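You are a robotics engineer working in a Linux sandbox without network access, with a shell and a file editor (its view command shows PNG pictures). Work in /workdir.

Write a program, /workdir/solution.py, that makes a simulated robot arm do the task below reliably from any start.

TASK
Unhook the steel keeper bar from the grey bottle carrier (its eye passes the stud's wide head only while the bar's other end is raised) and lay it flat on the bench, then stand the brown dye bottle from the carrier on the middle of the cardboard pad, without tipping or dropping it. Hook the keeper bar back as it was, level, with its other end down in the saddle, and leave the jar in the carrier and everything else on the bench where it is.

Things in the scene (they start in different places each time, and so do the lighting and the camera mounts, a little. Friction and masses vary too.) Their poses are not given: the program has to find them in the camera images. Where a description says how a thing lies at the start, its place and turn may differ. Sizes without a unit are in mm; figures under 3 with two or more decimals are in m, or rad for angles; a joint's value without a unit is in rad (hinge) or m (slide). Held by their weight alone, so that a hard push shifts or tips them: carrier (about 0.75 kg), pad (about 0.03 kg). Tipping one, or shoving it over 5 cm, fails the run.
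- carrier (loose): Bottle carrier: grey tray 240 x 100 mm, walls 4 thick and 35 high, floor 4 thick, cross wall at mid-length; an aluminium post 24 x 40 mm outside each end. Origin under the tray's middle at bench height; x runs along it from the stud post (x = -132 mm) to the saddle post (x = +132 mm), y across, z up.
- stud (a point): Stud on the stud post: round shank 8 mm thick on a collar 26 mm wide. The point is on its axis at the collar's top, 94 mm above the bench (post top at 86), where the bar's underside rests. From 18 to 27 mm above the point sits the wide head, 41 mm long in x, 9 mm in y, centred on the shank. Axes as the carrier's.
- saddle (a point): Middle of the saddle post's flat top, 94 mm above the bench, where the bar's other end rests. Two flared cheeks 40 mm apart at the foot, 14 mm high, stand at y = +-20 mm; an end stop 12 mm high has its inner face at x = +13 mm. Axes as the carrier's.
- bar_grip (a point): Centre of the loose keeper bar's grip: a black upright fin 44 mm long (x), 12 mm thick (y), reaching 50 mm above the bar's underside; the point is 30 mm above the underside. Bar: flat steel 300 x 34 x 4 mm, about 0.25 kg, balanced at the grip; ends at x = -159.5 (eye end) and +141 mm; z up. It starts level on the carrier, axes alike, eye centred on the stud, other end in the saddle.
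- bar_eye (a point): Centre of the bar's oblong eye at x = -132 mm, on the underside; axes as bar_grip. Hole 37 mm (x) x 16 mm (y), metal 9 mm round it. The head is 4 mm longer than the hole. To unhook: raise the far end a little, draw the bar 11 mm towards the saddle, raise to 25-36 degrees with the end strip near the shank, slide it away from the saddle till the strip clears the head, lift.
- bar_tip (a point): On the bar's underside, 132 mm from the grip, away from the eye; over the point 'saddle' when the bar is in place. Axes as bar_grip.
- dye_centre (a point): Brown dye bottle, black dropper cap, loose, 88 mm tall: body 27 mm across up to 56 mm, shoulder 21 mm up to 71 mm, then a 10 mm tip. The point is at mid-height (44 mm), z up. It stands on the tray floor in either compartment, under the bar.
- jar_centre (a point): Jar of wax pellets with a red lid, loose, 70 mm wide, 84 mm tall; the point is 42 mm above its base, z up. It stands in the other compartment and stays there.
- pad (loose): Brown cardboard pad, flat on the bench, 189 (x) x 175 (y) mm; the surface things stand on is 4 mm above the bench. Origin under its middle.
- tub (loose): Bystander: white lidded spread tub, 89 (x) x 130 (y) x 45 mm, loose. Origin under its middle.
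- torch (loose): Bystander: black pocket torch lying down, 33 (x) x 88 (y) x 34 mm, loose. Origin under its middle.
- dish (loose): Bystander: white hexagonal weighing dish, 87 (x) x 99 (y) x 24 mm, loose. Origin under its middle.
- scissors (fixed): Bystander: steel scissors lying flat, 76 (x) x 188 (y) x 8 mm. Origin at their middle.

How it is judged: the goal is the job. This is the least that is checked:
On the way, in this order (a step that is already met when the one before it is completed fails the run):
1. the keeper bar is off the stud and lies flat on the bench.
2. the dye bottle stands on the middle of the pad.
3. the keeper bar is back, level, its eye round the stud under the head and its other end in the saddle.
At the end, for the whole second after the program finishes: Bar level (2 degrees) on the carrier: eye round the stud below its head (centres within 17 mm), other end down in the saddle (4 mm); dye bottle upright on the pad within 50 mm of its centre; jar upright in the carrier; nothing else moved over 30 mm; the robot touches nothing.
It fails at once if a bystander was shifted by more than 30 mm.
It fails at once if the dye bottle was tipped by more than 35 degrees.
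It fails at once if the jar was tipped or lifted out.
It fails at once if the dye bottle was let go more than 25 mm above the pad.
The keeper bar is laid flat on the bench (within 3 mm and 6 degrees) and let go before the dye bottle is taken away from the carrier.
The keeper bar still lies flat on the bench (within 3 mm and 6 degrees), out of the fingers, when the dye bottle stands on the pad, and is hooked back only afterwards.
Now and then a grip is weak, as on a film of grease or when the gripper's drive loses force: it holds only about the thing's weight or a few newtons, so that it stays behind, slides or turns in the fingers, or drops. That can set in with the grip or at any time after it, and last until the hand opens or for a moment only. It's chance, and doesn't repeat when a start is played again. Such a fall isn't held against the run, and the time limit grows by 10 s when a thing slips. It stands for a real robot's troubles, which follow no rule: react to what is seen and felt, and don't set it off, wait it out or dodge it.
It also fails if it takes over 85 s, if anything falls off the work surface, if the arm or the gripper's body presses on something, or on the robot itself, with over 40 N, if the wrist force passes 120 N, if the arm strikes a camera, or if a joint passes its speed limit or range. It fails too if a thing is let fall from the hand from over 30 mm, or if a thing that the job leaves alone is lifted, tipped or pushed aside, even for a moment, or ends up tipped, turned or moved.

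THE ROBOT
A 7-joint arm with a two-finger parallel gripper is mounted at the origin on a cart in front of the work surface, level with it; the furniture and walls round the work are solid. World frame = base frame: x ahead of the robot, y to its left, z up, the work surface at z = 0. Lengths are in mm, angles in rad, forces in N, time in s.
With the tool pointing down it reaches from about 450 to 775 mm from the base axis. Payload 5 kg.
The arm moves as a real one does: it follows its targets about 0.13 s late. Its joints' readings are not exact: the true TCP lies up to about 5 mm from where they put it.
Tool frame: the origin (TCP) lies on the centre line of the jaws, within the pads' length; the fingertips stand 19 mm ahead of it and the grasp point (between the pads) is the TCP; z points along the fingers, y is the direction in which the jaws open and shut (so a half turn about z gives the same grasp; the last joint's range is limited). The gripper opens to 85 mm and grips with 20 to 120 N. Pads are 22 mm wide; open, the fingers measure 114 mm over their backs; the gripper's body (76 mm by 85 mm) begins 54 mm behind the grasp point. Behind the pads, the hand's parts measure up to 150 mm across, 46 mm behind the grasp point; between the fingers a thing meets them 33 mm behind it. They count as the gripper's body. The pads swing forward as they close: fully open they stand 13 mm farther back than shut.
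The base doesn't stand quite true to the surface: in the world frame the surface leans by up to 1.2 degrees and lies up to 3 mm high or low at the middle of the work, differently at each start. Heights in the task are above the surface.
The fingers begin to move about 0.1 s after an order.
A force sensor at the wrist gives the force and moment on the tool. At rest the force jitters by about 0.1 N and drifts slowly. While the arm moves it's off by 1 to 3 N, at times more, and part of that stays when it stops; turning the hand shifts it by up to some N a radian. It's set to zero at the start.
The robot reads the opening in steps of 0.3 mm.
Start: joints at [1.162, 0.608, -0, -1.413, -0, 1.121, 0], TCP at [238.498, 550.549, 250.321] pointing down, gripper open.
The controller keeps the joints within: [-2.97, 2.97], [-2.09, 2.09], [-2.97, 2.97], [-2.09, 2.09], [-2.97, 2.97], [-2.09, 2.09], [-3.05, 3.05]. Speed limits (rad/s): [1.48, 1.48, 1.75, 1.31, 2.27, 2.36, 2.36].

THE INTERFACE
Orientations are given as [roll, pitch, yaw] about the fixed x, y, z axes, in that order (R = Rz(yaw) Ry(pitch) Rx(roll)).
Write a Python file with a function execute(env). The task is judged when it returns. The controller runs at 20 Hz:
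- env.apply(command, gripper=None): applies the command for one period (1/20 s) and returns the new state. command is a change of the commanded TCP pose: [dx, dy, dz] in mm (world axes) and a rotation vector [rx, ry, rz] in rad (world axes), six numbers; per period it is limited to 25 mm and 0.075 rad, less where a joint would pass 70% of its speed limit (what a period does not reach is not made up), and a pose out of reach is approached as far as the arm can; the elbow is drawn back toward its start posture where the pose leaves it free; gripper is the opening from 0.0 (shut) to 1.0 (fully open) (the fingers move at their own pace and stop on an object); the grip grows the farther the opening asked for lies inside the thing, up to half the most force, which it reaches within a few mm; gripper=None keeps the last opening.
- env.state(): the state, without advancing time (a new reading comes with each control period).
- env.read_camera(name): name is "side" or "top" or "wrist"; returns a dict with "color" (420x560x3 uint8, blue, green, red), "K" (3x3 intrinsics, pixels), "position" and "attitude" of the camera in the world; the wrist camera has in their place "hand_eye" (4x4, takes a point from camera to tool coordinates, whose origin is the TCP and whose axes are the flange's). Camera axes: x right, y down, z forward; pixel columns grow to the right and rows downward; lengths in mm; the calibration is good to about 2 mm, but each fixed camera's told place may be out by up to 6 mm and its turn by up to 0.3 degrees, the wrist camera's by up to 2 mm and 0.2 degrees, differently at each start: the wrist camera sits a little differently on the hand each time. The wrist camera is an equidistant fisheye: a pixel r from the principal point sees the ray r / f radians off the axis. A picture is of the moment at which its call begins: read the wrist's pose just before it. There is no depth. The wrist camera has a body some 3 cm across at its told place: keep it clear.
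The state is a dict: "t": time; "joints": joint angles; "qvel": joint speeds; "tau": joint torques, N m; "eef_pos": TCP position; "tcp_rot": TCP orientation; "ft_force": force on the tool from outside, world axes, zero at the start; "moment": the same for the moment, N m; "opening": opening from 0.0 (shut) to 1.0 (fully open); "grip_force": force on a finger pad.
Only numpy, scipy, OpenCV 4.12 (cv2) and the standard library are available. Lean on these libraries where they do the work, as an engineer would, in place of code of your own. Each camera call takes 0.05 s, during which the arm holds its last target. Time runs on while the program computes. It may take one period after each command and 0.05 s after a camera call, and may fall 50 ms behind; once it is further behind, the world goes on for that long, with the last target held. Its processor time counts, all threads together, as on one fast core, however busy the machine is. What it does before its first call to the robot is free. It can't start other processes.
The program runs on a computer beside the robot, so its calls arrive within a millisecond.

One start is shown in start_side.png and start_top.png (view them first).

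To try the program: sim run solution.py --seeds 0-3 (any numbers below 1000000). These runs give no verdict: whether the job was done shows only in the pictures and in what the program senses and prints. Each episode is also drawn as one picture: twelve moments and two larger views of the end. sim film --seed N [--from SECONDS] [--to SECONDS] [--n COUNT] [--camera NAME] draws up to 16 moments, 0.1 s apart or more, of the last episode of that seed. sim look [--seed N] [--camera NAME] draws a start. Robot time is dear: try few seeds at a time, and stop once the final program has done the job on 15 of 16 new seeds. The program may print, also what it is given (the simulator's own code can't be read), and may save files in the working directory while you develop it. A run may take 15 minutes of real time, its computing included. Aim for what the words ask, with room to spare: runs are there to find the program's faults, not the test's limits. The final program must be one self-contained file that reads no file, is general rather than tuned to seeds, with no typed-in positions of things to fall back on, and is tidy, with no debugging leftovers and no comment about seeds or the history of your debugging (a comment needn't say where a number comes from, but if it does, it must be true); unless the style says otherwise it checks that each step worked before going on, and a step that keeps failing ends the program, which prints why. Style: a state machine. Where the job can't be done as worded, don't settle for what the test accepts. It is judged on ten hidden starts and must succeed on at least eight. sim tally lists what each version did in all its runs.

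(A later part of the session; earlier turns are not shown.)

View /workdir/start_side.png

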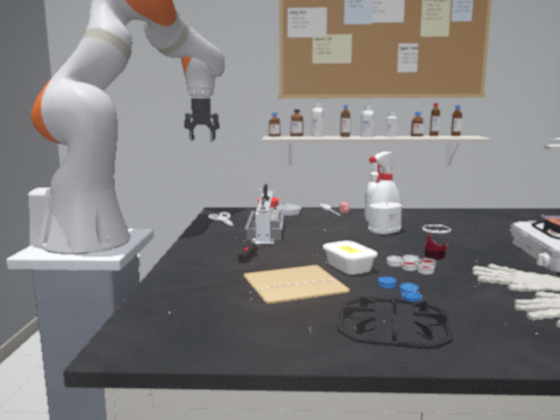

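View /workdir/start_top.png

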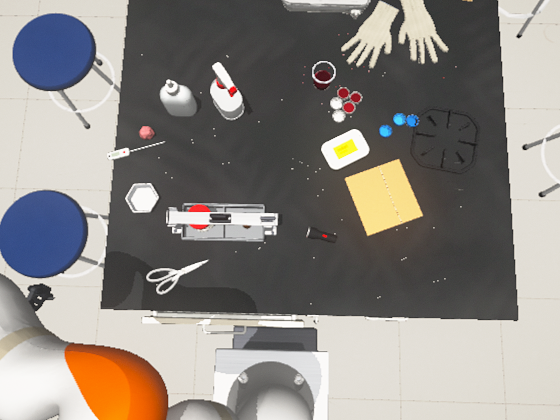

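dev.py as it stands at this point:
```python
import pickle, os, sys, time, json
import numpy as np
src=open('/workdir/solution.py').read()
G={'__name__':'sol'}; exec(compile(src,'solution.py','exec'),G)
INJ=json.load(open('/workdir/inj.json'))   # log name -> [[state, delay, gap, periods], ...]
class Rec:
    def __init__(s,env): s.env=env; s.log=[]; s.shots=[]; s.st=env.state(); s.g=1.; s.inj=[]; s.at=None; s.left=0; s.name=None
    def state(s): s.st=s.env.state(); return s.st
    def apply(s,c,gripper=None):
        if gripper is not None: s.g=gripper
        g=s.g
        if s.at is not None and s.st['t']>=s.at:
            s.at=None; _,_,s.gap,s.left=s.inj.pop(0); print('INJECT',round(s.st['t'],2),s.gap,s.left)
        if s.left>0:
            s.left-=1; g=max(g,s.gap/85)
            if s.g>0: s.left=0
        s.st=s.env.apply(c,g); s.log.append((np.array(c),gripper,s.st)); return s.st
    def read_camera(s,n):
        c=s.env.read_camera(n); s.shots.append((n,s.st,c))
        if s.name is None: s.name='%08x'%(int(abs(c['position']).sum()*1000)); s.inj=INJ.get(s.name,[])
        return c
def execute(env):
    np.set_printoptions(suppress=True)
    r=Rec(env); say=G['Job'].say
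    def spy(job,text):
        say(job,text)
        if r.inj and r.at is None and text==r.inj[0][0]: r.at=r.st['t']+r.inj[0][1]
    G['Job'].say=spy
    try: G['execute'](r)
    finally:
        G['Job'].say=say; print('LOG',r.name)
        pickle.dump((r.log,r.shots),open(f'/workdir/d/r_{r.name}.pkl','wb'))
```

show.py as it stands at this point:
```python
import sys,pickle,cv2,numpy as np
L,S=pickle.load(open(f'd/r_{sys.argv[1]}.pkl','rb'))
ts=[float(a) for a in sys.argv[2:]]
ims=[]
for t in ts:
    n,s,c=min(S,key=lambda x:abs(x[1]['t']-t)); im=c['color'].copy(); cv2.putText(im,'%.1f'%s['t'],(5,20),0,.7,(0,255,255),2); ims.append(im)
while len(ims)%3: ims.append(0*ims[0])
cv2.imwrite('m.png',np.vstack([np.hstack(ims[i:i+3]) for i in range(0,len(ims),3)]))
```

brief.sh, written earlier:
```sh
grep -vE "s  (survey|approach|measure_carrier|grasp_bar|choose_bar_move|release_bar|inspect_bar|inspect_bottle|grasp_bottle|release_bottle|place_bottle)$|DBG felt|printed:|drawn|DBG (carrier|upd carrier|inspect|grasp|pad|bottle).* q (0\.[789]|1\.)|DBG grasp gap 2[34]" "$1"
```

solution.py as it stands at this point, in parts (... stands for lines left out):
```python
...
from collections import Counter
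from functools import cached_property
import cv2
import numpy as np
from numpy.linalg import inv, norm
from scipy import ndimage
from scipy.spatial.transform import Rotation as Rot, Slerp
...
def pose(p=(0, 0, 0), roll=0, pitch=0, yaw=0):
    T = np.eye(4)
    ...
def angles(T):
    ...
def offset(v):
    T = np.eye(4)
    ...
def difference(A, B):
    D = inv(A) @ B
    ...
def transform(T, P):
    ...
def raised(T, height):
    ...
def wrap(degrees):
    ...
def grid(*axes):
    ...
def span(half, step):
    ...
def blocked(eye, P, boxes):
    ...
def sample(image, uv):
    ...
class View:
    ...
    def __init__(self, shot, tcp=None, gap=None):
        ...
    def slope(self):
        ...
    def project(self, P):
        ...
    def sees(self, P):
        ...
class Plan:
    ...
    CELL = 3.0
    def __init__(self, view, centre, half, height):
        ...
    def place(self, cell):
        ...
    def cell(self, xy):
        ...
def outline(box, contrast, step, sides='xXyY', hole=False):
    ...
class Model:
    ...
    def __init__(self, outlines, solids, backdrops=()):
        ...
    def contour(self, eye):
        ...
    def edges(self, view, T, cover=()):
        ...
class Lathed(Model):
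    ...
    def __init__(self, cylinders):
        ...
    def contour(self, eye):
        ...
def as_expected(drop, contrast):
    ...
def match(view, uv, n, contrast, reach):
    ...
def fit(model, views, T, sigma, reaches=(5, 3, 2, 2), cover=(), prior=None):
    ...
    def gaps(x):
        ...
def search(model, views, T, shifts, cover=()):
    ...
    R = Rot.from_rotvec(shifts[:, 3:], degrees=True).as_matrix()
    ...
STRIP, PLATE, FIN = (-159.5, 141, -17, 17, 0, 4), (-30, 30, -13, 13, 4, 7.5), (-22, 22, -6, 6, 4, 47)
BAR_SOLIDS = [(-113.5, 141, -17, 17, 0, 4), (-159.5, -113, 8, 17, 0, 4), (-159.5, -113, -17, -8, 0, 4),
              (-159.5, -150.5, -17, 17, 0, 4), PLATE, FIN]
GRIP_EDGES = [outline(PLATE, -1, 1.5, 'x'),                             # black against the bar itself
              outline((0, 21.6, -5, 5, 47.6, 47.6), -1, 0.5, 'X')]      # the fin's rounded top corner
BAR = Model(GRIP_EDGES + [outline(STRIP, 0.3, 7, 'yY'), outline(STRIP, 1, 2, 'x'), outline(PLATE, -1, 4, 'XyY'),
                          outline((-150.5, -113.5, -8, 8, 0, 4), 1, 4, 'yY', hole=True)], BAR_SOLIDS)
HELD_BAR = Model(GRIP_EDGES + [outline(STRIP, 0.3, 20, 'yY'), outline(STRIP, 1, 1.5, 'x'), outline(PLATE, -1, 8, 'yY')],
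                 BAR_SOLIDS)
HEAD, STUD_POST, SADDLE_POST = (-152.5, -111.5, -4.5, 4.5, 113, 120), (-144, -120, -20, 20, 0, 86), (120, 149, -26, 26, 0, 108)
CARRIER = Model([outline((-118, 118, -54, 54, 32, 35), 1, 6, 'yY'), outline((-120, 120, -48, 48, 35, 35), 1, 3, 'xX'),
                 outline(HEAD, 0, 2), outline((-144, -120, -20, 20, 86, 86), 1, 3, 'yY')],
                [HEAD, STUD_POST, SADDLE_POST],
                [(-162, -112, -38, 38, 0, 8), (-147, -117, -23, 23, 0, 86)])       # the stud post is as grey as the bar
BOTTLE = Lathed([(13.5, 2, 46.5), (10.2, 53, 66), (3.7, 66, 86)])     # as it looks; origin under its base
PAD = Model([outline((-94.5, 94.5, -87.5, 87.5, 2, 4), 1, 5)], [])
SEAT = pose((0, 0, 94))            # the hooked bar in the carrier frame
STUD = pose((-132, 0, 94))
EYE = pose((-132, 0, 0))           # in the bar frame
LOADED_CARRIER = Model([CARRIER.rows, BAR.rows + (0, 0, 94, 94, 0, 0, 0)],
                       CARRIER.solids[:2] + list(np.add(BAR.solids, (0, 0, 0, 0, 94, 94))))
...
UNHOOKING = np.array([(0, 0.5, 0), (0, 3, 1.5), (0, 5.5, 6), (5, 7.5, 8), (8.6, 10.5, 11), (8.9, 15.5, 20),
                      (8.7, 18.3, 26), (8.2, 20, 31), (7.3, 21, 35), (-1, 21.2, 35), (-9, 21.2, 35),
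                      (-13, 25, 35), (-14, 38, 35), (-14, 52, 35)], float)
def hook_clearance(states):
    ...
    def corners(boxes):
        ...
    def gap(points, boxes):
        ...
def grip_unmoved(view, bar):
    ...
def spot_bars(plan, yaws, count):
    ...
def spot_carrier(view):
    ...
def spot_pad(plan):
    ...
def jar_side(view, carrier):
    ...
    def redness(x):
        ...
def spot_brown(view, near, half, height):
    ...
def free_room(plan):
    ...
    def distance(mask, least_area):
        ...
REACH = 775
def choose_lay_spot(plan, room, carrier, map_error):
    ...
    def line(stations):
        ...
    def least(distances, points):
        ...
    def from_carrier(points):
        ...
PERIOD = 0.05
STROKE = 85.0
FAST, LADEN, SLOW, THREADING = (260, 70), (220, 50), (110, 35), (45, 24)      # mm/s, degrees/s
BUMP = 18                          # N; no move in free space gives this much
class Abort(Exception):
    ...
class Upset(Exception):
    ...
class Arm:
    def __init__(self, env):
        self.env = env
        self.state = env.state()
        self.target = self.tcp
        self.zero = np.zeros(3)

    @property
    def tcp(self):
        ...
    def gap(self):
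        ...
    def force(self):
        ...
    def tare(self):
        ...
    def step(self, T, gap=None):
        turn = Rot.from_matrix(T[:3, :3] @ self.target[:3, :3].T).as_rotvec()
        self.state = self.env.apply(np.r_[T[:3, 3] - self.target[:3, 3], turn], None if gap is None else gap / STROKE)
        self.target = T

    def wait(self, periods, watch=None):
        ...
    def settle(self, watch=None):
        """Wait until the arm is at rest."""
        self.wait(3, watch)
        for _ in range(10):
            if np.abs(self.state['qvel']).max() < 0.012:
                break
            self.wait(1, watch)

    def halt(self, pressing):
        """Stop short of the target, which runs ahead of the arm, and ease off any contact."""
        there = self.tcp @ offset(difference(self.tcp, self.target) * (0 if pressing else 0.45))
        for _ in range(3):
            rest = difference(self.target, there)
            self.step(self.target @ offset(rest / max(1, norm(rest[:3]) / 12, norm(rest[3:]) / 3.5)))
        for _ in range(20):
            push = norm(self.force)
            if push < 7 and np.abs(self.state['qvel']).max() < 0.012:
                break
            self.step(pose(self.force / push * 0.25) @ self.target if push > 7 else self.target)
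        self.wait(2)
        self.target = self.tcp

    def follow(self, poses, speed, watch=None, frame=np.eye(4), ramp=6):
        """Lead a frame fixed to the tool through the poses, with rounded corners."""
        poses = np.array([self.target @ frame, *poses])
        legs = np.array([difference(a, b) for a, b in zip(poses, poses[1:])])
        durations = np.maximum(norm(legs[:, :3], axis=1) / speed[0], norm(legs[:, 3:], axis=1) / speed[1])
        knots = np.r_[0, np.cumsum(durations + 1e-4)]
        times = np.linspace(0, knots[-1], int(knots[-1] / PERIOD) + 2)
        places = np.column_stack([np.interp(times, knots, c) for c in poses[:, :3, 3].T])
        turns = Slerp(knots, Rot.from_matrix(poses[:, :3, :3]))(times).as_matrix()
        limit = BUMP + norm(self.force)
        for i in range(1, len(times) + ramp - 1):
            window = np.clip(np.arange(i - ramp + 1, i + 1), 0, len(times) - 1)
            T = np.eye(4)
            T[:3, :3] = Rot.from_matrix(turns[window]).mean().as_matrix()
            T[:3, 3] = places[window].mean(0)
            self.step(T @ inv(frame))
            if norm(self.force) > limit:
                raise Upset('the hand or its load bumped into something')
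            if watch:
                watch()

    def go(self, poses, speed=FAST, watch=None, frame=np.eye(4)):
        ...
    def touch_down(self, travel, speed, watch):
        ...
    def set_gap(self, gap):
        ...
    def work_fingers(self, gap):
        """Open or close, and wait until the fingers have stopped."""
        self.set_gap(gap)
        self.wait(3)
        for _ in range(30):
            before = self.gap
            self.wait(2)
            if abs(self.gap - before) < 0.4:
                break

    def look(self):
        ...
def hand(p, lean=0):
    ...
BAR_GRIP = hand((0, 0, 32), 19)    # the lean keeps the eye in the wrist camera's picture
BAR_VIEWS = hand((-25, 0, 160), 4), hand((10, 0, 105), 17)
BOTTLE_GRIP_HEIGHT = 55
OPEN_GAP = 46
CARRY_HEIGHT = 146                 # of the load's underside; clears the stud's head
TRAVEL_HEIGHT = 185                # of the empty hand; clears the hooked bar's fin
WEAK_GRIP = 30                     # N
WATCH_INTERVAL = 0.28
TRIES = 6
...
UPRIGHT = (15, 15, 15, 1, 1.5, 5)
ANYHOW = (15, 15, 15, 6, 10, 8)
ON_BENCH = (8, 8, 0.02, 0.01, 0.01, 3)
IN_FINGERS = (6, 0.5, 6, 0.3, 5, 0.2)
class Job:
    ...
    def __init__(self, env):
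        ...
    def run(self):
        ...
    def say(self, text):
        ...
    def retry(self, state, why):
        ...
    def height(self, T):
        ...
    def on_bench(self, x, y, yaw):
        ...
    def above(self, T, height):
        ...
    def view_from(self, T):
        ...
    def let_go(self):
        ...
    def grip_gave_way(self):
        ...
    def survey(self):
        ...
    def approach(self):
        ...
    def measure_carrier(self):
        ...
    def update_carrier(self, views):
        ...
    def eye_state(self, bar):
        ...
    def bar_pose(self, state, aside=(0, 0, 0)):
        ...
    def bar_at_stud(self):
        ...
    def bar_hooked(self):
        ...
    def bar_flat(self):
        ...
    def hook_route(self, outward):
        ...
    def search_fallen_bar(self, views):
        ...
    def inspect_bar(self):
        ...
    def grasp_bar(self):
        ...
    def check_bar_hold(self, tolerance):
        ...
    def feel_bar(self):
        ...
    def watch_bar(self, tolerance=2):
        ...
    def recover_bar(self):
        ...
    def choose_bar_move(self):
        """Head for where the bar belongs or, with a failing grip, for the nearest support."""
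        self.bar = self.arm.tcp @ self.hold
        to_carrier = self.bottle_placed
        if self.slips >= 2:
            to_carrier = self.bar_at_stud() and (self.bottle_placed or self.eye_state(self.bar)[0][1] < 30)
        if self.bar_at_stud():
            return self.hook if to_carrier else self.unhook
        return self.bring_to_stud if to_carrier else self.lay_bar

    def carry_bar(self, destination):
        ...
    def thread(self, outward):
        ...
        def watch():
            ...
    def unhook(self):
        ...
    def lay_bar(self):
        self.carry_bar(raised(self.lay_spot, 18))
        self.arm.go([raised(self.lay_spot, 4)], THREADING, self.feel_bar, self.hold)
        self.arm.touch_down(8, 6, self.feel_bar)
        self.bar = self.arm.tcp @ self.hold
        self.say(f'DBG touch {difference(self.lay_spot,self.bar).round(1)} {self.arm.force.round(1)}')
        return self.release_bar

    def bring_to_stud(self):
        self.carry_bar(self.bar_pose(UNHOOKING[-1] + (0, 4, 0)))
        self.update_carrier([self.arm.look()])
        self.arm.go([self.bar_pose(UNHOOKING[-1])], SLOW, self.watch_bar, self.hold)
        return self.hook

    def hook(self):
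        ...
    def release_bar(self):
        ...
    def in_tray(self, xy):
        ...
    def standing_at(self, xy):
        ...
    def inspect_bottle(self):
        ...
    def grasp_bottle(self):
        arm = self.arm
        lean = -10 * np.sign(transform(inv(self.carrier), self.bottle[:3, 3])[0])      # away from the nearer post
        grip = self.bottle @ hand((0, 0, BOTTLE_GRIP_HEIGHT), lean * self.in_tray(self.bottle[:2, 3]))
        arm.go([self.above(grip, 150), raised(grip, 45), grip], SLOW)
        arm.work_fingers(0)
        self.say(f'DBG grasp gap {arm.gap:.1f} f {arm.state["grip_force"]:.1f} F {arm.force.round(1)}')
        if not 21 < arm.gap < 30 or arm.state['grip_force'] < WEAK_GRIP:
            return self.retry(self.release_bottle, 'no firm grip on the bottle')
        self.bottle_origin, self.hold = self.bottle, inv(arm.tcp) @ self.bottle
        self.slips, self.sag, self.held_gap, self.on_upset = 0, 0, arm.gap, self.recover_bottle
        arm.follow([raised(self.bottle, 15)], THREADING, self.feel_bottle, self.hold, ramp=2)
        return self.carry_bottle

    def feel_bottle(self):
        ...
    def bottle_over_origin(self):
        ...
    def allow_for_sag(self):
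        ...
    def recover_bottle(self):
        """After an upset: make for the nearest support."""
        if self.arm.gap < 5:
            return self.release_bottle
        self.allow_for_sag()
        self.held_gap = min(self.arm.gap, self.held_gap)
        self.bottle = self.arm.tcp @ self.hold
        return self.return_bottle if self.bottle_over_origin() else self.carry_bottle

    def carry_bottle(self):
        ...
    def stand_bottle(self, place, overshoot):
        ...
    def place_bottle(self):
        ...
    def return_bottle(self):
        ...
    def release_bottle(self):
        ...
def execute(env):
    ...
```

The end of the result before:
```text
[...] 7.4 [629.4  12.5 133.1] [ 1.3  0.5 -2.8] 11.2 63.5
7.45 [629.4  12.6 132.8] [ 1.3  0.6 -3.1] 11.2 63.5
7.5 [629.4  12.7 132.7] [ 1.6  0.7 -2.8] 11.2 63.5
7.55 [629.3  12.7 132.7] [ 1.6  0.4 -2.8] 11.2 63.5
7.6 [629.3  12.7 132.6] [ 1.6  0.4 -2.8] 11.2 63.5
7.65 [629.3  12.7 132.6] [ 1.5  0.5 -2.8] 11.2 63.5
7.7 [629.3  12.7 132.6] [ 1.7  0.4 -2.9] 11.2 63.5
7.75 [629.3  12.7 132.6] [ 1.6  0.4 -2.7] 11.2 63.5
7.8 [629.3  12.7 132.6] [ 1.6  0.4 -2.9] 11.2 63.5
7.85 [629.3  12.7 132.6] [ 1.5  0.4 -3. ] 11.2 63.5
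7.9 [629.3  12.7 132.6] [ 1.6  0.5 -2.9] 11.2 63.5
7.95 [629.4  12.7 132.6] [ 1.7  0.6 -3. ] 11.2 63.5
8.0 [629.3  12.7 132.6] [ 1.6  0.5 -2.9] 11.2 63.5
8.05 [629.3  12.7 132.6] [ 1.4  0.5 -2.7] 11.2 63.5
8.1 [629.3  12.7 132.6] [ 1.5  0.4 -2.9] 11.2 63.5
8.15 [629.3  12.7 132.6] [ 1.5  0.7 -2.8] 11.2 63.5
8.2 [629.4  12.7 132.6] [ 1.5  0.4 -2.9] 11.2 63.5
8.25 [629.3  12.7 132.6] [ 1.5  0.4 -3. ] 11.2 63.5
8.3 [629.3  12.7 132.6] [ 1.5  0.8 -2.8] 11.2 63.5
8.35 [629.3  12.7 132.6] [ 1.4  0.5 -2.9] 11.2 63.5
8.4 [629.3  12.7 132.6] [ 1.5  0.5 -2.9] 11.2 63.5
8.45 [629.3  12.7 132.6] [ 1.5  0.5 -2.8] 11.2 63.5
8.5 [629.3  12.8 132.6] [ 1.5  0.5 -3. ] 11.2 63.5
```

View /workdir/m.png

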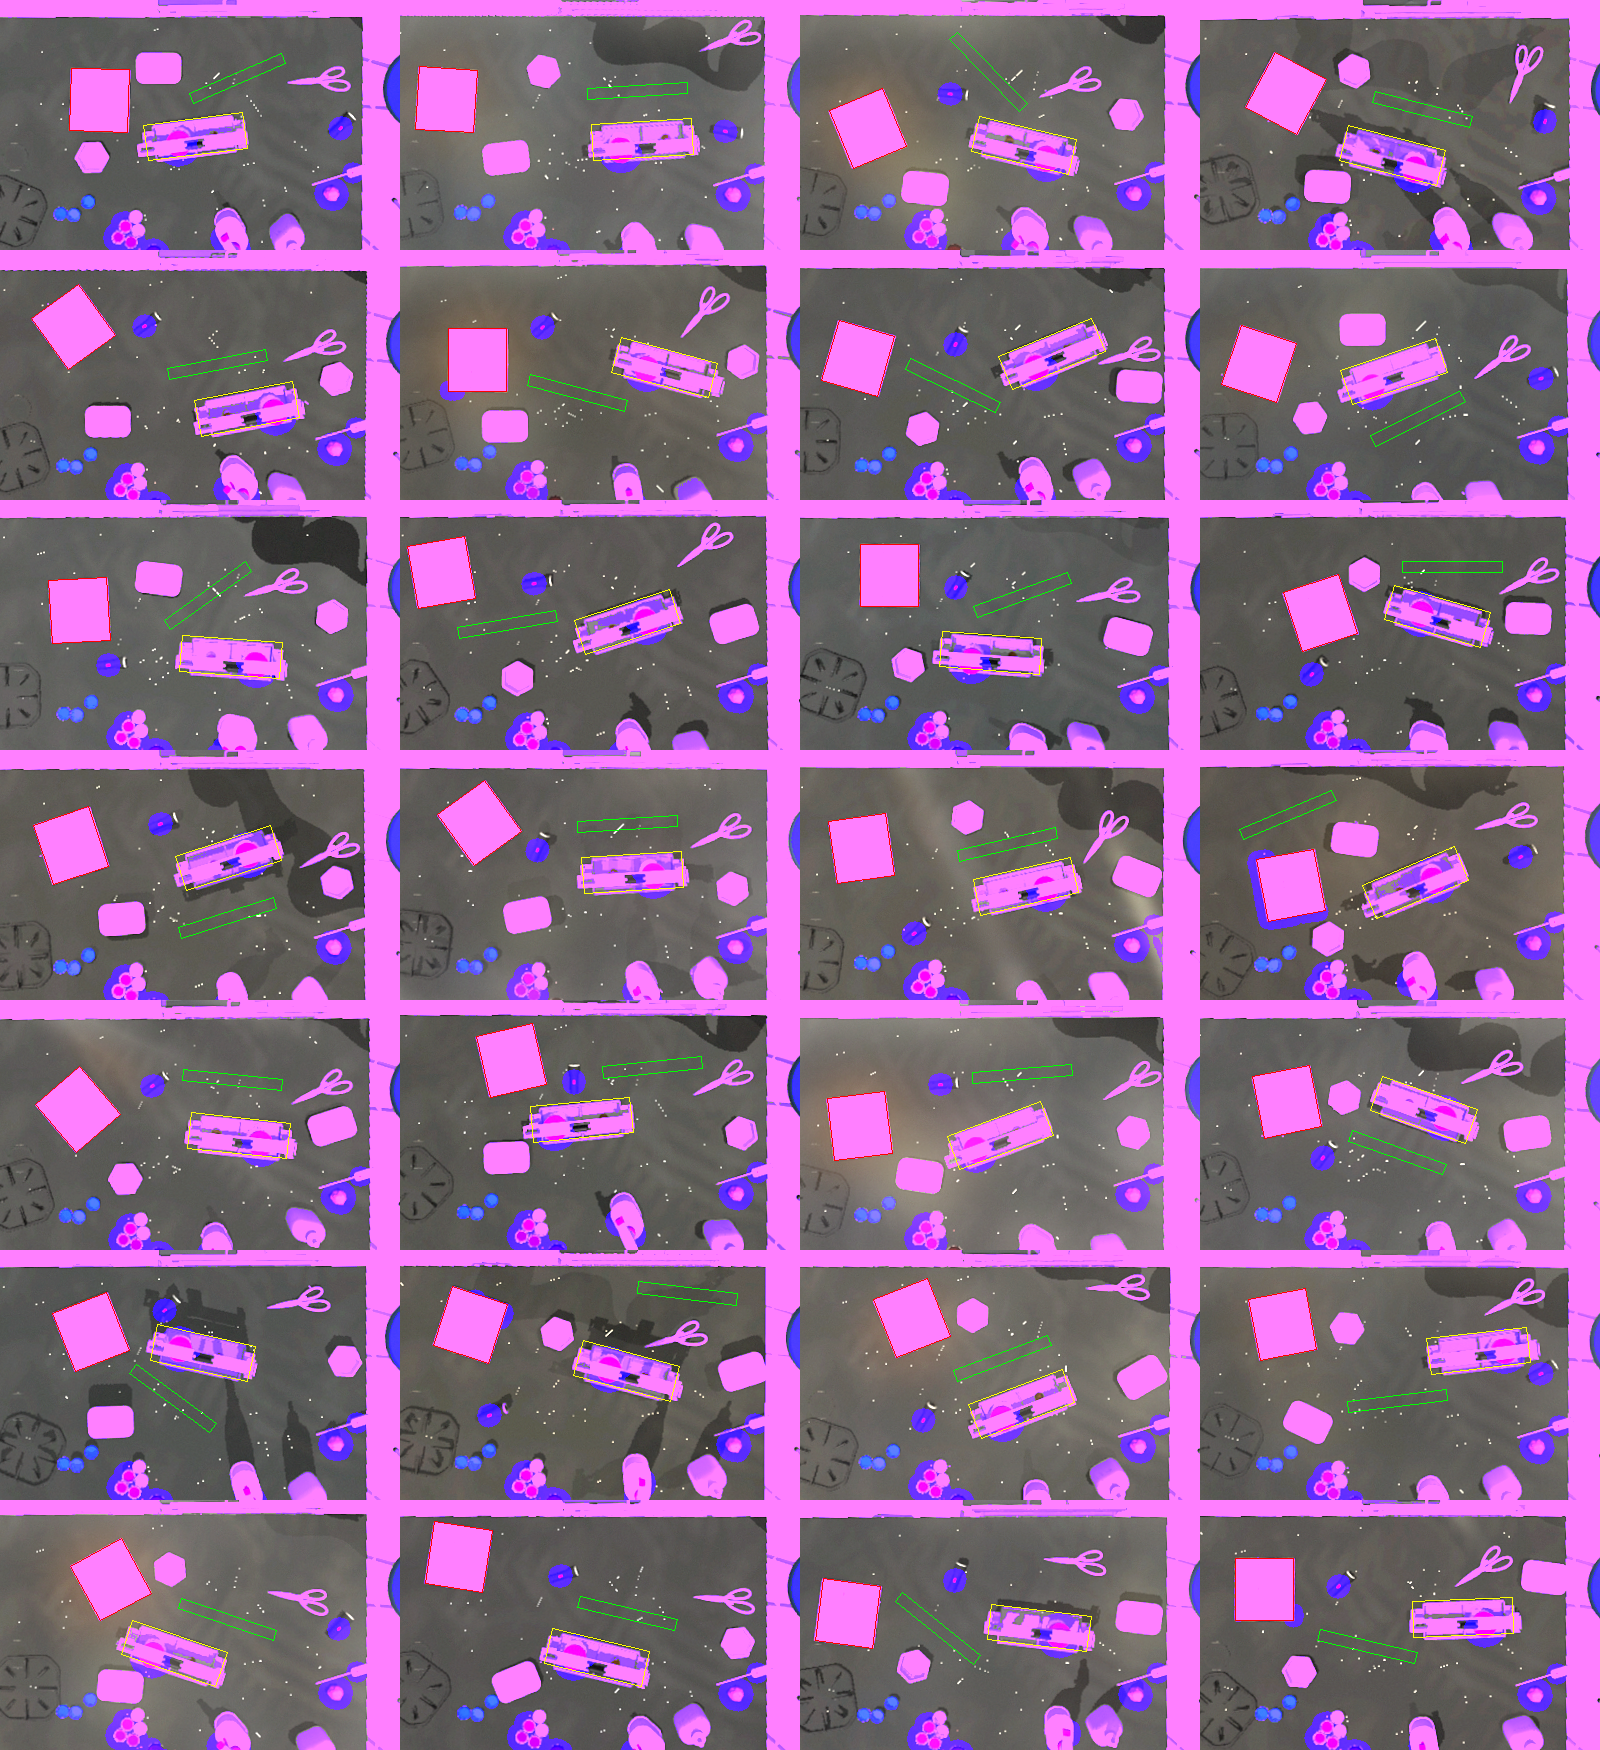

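```bash
cd /workdir; python3 - <<'E'
s=open('solution.py').read()
def rep(a,b,n=1):
    global s
    assert a in s,a
    s=s.replace(a,b)
rep("        self.zero = np.zeros(3)\n","        self.zero = np.zeros(3)\n        self.at_rest = True\n")
rep("""        self.state = self.env.apply(np.r_[T[:3, 3] - self.target[:3, 3], turn], None if gap is None else gap / STROKE)
        self.target = T
""","""        before = self.tcp
        self.state = self.env.apply(np.r_[T[:3, 3] - self.target[:3, 3], turn], None if gap is None else gap / STROKE)
        moved = difference(before, self.tcp)
        self.target, self.at_rest = T, norm(moved[:3]) < 0.15 and norm(moved[3:]) < 0.04
""")
rep("if np.abs(self.state['qvel']).max() < 0.012:","if self.at_rest:")
rep("if push < 7 and np.abs(self.state['qvel']).max() < 0.012:","if push < 7 and self.at_rest:")
rep("""        self.wait(2)
        self.target = self.tcp""","""        self.wait(1)
        self.target = self.tcp""")
rep("""        places = np.column_stack([np.interp(times, knots, c) for c in poses[:, :3, 3].T])
""","""        x, y, z = poses[:, :3, 3].T
        radius, bearing, z = (np.interp(times, knots, c) for c in (np.hypot(x, y), np.arctan2(y, x), z))
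        places = np.c_[radius * np.cos(bearing), radius * np.sin(bearing), z]
""")
rep("through the poses, with rounded corners.","through the poses, on arcs about the base and with rounded corners.")
open('solution.py','w').write(s)
E
cat > inj.json <<'E'
{"001a5eda":[["unhook",2.8,11.75,300],["hook",1.0,12.4,2]],
"001a889d":[["lay_bar",1.0,11.75,300],["carry_bottle",1.5,26.3,300]],
"001a1531":[["unhook",3.2,12.4,2],["bring_to_stud",2.4,11.75,300]],
"001a42dc":[["carry_bottle",1.8,27.0,2],["hook",0.6,11.75,300]]}
E
sim run dev.py --seeds 1-4 > o.txt; sh brief.sh o.txt
```

```text
seed 1: ran (59.94 s, 0.39 s of it while the program computed)
  peaks (forces smoothed over 0.04 s; joint_speed as a share of its limit): {'wrist_N': 44.3, 'joint_speed': 0.51}
      5.9 s  unhook
      6.0 s  DBG dip
      6.2 s  the grip went weak
      6.4 s  turning back with the bar
      6.4 s  recover_bar
      6.4 s  DBG hold [ 0.3 -0.  -4.6 -0.   1.1 -0. ] q 1.00 eye [-0.1  2.1  1.1 -0.2  0.   0. ] F [-0.4 -0.5  0.7] g 12
    INJECT 8.69 11.75 300
      9.2 s  the bar is not yet where it belongs
     10.9 s  unhook
     11.8 s  DBG dip
     12.0 s  the grip went weak
     12.3 s  turning back with the bar
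     12.3 s  recover_bar
     12.4 s  hook
    INJECT 13.39 12.4 2
     13.5 s  DBG hold [ 0.1 -0.  -7.8  0.   2.5  0. ] q 1.00 eye [-0.1  3.1  2.   0.   0.  -0. ] F [-0.3  0.5 -0.1] g 0
     14.0 s  the bar shifted in the fingers
     14.0 s  recover_bar
     14.0 s  hook
     17.2 s  the bar is not yet where it belongs
     19.0 s  unhook
     23.5 s  lay_bar
     28.8 s  DBG touch [-0.  -0.1 -0.6 -0.  -0.  -0. ] [ 0.2 -0.7 -2.2]
     33.4 s  DBG upd carrier [-0.31  0.06  0.    0.   -0.   -0.08] q 0.53
     35.9 s  carry_bottle
     40.6 s  DBG touch [-0.2 -0.   3.3 -0.   0.  -0. ] [-1.2  0.8  2. ]
     47.6 s  bring_to_stud
     51.3 s  hook
     58.5 s  done
    LOG 001a5eda
seed 2: ran (55.5 s, 0.3 s of it while the program computed)
  peaks (forces smoothed over 0.04 s; joint_speed as a share of its limit): {'wrist_N': 24.54, 'joint_speed': 0.6}
      5.9 s  unhook
     10.4 s  lay_bar
    INJECT 11.42 11.75 300
     11.6 s  DBG dip
     11.8 s  the grip went weak
     15.9 s  DBG touch [-0.   0.1 -0.8  0.   0.  -0. ] [-0.7  0.6 -1. ]
     22.5 s  DBG dip
     22.6 s  the grip went weak
     22.8 s  turning back with the bottle
     22.8 s  recover_bottle
     22.8 s  return_bottle
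     24.4 s  DBG touch [-0.   0.  -0.4  0.   0.  -0. ] [ 0.5 -0.4  0.4]
     28.6 s  carry_bottle
    INJECT 30.07 26.3 300
     30.2 s  DBG dip
     30.4 s  the grip went weak
     35.8 s  DBG touch [-0.   0.   1.4  0.   0.   0. ] [0.2 0.1 0.5]
     43.3 s  bring_to_stud
     46.9 s  hook
     54.1 s  done
    LOG 001a889d
seed 3: stopped at 30.27 s: the arm or the gripper's body pressed on something with over 40 N (gripper body/arm wrist3 on keeper_bar_c4) (30.27 s, 1.22 s of it while the program computed)
  peaks (forces smoothed over 0.04 s; joint_speed as a share of its limit): {'wrist_N': 54.45, 'joint_speed': 0.47}
      6.0 s  unhook
      8.8 s  DBG dip
      9.0 s  DBG hold [-2.1 -0.  -0.4  0.   0.1 -0. ] q 1.00 eye [ 5.2 20.8 34.6  0.1  0.  -0. ] F [ 0.7 -0.1 -2.7] g 63
    INJECT 9.16 12.4 2
      9.4 s  the bar shifted in the fingers
      9.4 s  recover_bar
      9.4 s  DBG hold [-11.9   0.1  -4.2  -0.   -0.6   0. ] q 0.59 eye [ 1.7 19.7 34.7  0.   0.  -0. ] F [-0.3  0.1 -0.1] g 0
      9.4 s  DBG upd carrier [-1.16 -0.01  0.    0.    0.    0.04] q 0.48
      9.4 s  unhook
      9.7 s  DBG hold [-2.7 -0.   8.7 -0.  -9.1  0. ] q 0.61 eye [-4.3  7.7 34.4  0.4  0.  -0.1] F [ 0.1 -0.5 -2. ] g 59
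     10.1 s  the bar shifted in the fingers
     10.1 s  recover_bar
     10.1 s  DBG upd carrier [ 0.06  0.01  0.    0.   -0.    0.02] q 0.54
     10.1 s  hook
     10.4 s  DBG hold [ -9.1  -0.  -29.8   0.   25.7   0.1] q 1.00 eye [ 0.2 -3.7 41.6  0.4  0.  -0.1] F [-0.2 -1.1 -1.7] g 59
     10.8 s  the bar shifted in the fingers
     10.8 s  recover_bar
     10.8 s  hook
     19.3 s  the bar is not yet where it belongs
     21.1 s  unhook
     22.5 s  DBG dip
     22.6 s  DBG hold [-2.5 -0.  -8.6  0.   1.5  0. ] q 0.86 eye [ 8.4 12.1 14.2  0.1  0.  -0. ] F [ 0.3  0.4 -2. ] g 19
     23.0 s  the bar shifted in the fingers
     23.0 s  recover_bar
     25.8 s  DBG inspect [ -8.43  -0.07 -38.11  -1.15   7.01   0.28] q 0.46 [  4.8 -16.5   5.6  -0.5  -1.2   0.2]
     25.8 s  the bar is not to be seen
     28.0 s  DBG inspect [-13.93   0.67 -79.67  -3.19  13.41   0.44] q 0.68 [  7.9 -43.6  -0.8   0.6  -3.2   0.1]
     28.0 s  the bar is not yet where it belongs
    LOG 001a1531
seed 4: ran (31.18 s, 0.23 s of it while the program computed)
  peaks (forces smoothed over 0.04 s; joint_speed as a share of its limit): {'wrist_N': 14.97, 'joint_speed': 0.48}
      5.7 s  unhook
     10.2 s  lay_bar
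     15.7 s  DBG touch [-0.  -0.  -0.5  0.   0.  -0. ] [-0.3 -0.8  3.6]
     20.3 s  DBG upd carrier [ 0.42 -0.56  0.    0.   -0.   -0.01] q 0.63
     20.3 s  DBG bottle [11.6  0.2 -0.1 -0.  -0.  -0. ] q 0.69
     22.8 s  carry_bottle
    INJECT 24.68 27.0 2
     24.8 s  DBG dip
     25.3 s  the bottle slid in the fingers
     25.3 s  recover_bottle
     27.3 s  DBG bottle [-30.3 -33.3  -0.1  -0.1  -0.    0. ] q 0.22
     27.3 s  the bottle is not seen standing
     27.8 s  DBG bottle [-15.3 -13.6  -0.   -0.1   0.   -0. ] q 0.15
     27.8 s  the bottle is not seen standing
     28.3 s  DBG bottle [-31.3 -32.9  -0.1  -0.1   0.    0. ] q 0.22
     28.3 s  the bottle is not seen standing
     28.8 s  DBG bottle [-31.7 -32.9  -0.   -0.    0.    0. ] q 0.22
     28.8 s  the bottle is not seen standing
     29.3 s  DBG bottle [-31.4 -32.9  -0.   -0.1   0.    0. ] q 0.24
     29.3 s  the bottle is not seen standing
     29.8 s  DBG bottle [-31.2 -33.   -0.   -0.1   0.    0. ] q 0.22
     29.8 s  the bottle is not seen standing
    Stopped: the bottle is not seen standing
    LOG 001a42dc
4 run
```

```bash
cd /workdir; sed -n '/^seed 3/,/^seed 4/p' o.txt | cut -c1-170; python3 show.py 001a1531 9.0 9.4 9.7 10.4 10.8 19.3 22.3 22.6 23.0 25 25.8 28; python3 -c "
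import pickle,numpy as np,cv2
L,S=pickle.load(open(f'd/r_001a1531.pkl','rb'))
for c,g,s in L:
    if 22.3<s['t']<24.3 or s['t']>29.7: print(round(s['t'],2),s['eef_pos'].round(1),s['ft_force'].round(1),round(s['opening']*85,1),round(s['grip_force'],1))"; sim film --seed 4 --from 24.5 --to 26.5 --n 12 --camera side
```

View /workdir/m.png

```text
seed 3: stopped at 30.27 s: the arm or the gripper's body pressed on something with over 40 N (gripper body/arm wrist3 on keeper_bar_c4) (30.27 s, 1.22 s of it while the 
  peaks (forces smoothed over 0.04 s; joint_speed as a share of its limit): {'wrist_N': 54.45, 'joint_speed': 0.47}
  printed:
      0.0 s  survey
      0.0 s  approach
      3.2 s  measure_carrier
      4.2 s  DBG carrier [525.  -22.9  -1.3] [-1.44 -0.38 93.99] q 0.90 [ 7.5 -4.6 -1.3 -1.4 -0.4  0.2]
      4.2 s  grasp_bar
      6.0 s  DBG grasp gap 11.2 f 58.4 [ 0.02 -0.28 -0.07  0.1   0.01 -0.03] [ 0.13 -0.04 -1.13  0.02  0.54 -0.01] q 0.92 F [0.  0.4 4.2]
      6.0 s  choose_bar_move
      6.0 s  unhook
      8.8 s  DBG dip
      9.0 s  DBG hold [-2.1 -0.  -0.4  0.   0.1 -0. ] q 1.00 eye [ 5.2 20.8 34.6  0.1  0.  -0. ] F [ 0.7 -0.1 -2.7] g 63
    INJECT 9.16 12.4 2
      9.4 s  the bar shifted in the fingers
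      9.4 s  recover_bar
      9.4 s  DBG hold [-11.9   0.1  -4.2  -0.   -0.6   0. ] q 0.59 eye [ 1.7 19.7 34.7  0.   0.  -0. ] F [-0.3  0.1 -0.1] g 0
      9.4 s  DBG upd carrier [-1.16 -0.01  0.    0.    0.    0.04] q 0.48
      9.4 s  choose_bar_move
      9.4 s  unhook
      9.7 s  DBG hold [-2.7 -0.   8.7 -0.  -9.1  0. ] q 0.61 eye [-4.3  7.7 34.4  0.4  0.  -0.1] F [ 0.1 -0.5 -2. ] g 59
     10.1 s  the bar shifted in the fingers
     10.1 s  recover_bar
     10.1 s  DBG upd carrier [ 0.06  0.01  0.    0.   -0.    0.02] q 0.54
     10.1 s  choose_bar_move
     10.1 s  hook
     10.4 s  DBG hold [ -9.1  -0.  -29.8   0.   25.7   0.1] q 1.00 eye [ 0.2 -3.7 41.6  0.4  0.  -0.1] F [-0.2 -1.1 -1.7] g 59
     10.8 s  the bar shifted in the fingers
     10.8 s  recover_bar
     10.8 s  DBG upd carrier [ 0.13  0.01  0.    0.   -0.   -0.  ] q 0.78
     10.8 s  choose_bar_move
     10.8 s  hook
     16.6 s  release_bar
     17.6 s  inspect_bar
     19.3 s  DBG inspect [ 1.5  -0.09 -2.48  0.06  0.62  0.03] q 0.96 [ 1.4  0.4 -0.6 -0.6  0.   0. ]
     19.3 s  DBG upd carrier [ 0.47 -0.37  0.    0.   -0.   -0.11] q 0.84
     19.3 s  the bar is not yet where it belongs
     19.3 s  grasp_bar
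     21.1 s  DBG grasp gap 11.2 f 58.5 [ 0.28 -0.43 -0.06 -0.02 -0.03 -0.11] [-0.08  0.01  0.8   0.   -0.39 -0.  ] q 0.92 F [0.3 0.6 2.8]
     21.1 s  choose_bar_move
     21.1 s  unhook
     22.5 s  DBG dip
     22.6 s  DBG hold [-2.5 -0.  -8.6  0.   1.5  0. ] q 0.86 eye [ 8.4 12.1 14.2  0.1  0.  -0. ] F [ 0.3  0.4 -2. ] g 19
     23.0 s  the bar shifted in the fingers
     23.0 s  recover_bar
     23.0 s  release_bar
     24.0 s  inspect_bar
     25.8 s  DBG inspect [ -8.43  -0.07 -38.11  -1.15   7.01   0.28] q 0.46 [  4.8 -16.5   5.6  -0.5  -1.2   0.2]
     25.8 s  the bar is not to be seen
     25.8 s  inspect_bar
     28.0 s  DBG inspect [-13.93   0.67 -79.67  -3.19  13.41   0.44] q 0.68 [  7.9 -43.6  -0.8   0.6  -3.2   0.1]
     28.0 s  DBG upd carrier [ 0.18  0.02  0.   -0.   -0.   -0.02] q 0.82
     28.0 s  the bar is not yet where it belongs
     28.0 s  grasp_bar
    LOG 001a1531
seed 4: ran (31.18 s, 0.23 s of it while the program computed)
seed 3 drawn, picture: /workdir/pics/film_109_3.png
seed 4 drawn, picture: /workdir/pics/film_109_4.png
22.36 [521.1 -26.1 161.4] [-0.8 -0.2 -2.5] 11.2 58.3
22.41 [521.1 -26.4 162.8] [-0.7  0.3 -3.1] 11.2 58.3
22.46 [521.1 -27.  164.4] [-1.1  0.2 -2.7] 11.5 27.4
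22.51 [521.1 -27.8 166.3] [-0.6 -0.3 -2.2] 11.5 23.1
22.56 [521.1 -28.6 168.3] [-0.3 -0.3 -2.1] 11.5 18.8
22.66 [521.2 -30.3 171.7] [-0.1 -2.4  1.2] 8.9 0.0
22.71 [521.3 -30.5 171.8] [-0.1 -1.2  0.3] 1.2 0.0
22.76 [521.2 -30.1 171.3] [ 0.2 -0.  -0.6] 0.0 0.0
22.81 [521.2 -29.8 170.9] [-0.3  0.  -0.7] 0.0 0.0
22.86 [521.2 -29.6 170.7] [ 0.  -0.2 -0.8] 0.0 0.0
22.91 [521.2 -29.6 170.6] [ 0.  -0.2 -0.6] 0.0 0.0
22.96 [521.2 -29.6 170.6] [-0.1 -0.3 -0.4] 0.0 0.0
23.01 [521.2 -29.6 170.6] [ 0.2 -0.5 -0.4] 0.0 0.0
23.06 [521.2 -29.6 170.6] [ 0.1 -0.3 -0.5] 0.0 0.0
23.11 [521.2 -29.6 170.5] [ 0.  -0.4 -0.4] 5.9 0.0
23.16 [521.2 -29.6 170.6] [ 0.  -0.3 -0.4] 13.3 0.0
23.21 [521.2 -29.6 170.6] [ 0.1 -0.4 -0.3] 20.7 0.0
23.26 [521.2 -29.6 170.6] [ 0.  -0.4 -0.3] 28.1 0.0
23.31 [521.2 -29.6 170.5] [ 0.  -0.3 -0.4] 35.5 0.0
23.36 [521.2 -29.6 170.6] [ 0.2 -0.3 -0.4] 43.2 0.0
23.41 [521.2 -29.6 170.6] [ 0.  -0.4 -0.5] 45.8 0.0
23.46 [521.2 -29.6 170.6] [ 0.2 -0.4 -0.4] 46.1 0.0
23.51 [521.2 -29.6 170.5] [ 0.1 -0.4 -0.5] 46.1 0.0
23.56 [521.2 -29.6 170.6] [ 0.  -0.1 -0.3] 46.1 0.0
23.61 [521.1 -29.6 170.6] [ 0.3 -0.5 -1.3] 46.1 0.0
23.66 [521.1 -29.5 171.4] [ 0.3 -0.4 -1.7] 46.1 0.0
23.71 [520.9 -29.4 173.9] [-0.3 -0.8 -2.2] 46.1 0.0
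23.76 [520.8 -29.1 178.4] [ 0.2 -0.7 -1.8] 46.1 0.0
23.81 [520.6 -28.7 184.6] [-0.2 -0.2 -1.3] 46.1 0.0
23.86 [520.5 -28.3 191.7] [ 0.1  0.1 -1.2] 46.1 0.0
23.91 [520.4 -27.8 199.2] [ 0.1  0.1 -0.4] 46.1 0.0
23.96 [520.2 -27.4 206.8] [-0.1 -0.4  0.5] 46.1 0.0
24.01 [520.1 -27.  213.8] [ 0.1 -0.3  1. ] 46.1 0.0
24.06 [520.  -26.6 219.2] [-0.1  0.1  0.6] 46.1 0.0
24.11 [519.9 -26.6 223. ] [-0.3  0.2 -0.1] 46.1 0.0
24.16 [519.8 -27.1 226.3] [-0.8 -0.6 -1.3] 46.1 0.0
24.21 [519.9 -27.9 230.1] [ 0.1 -0.  -1.7] 46.1 0.0
24.26 [520.2 -29.3 235.1] [-0.4  0.4 -1.8] 46.1 0.0
29.72 [516.3  -1.4 140.8] [-0.8 -0.3 -0.5] 46.1 0.0
29.77 [516.1  -1.2 135.4] [-0.2 -0.  -0.9] 46.1 0.0
29.82 [516.1  -1.4 130.1] [-0.3  0.1 -0.7] 46.1 0.0
29.87 [516.2  -2.  124.9] [-0.1 -0.2 -0.1] 46.1 0.0
29.92 [516.5  -2.9 119.7] [ 1.  -0.7 -0.1] 46.1 0.0
29.97 [516.8  -4.2 114.5] [-0.4 -0.9  0.3] 46.1 0.0
30.02 [517.3  -5.7 109.4] [-0.3 -0.2  0.5] 46.1 0.0
30.07 [517.8  -7.4 104.2] [-0.5 -0.6 -0.3] 46.1 0.0
30.12 [518.3  -9.1  99.2] [ 0.  -0.4 -0.1] 46.1 0.0
30.17 [518.8 -10.8  94.3] [ 0.3 -1.   0.1] 46.1 0.0
30.22 [519.2 -12.3  90. ] [-0.3 -0.9 -0.9] 46.1 0.0
picture: /workdir/pics/part_0_4.png
```

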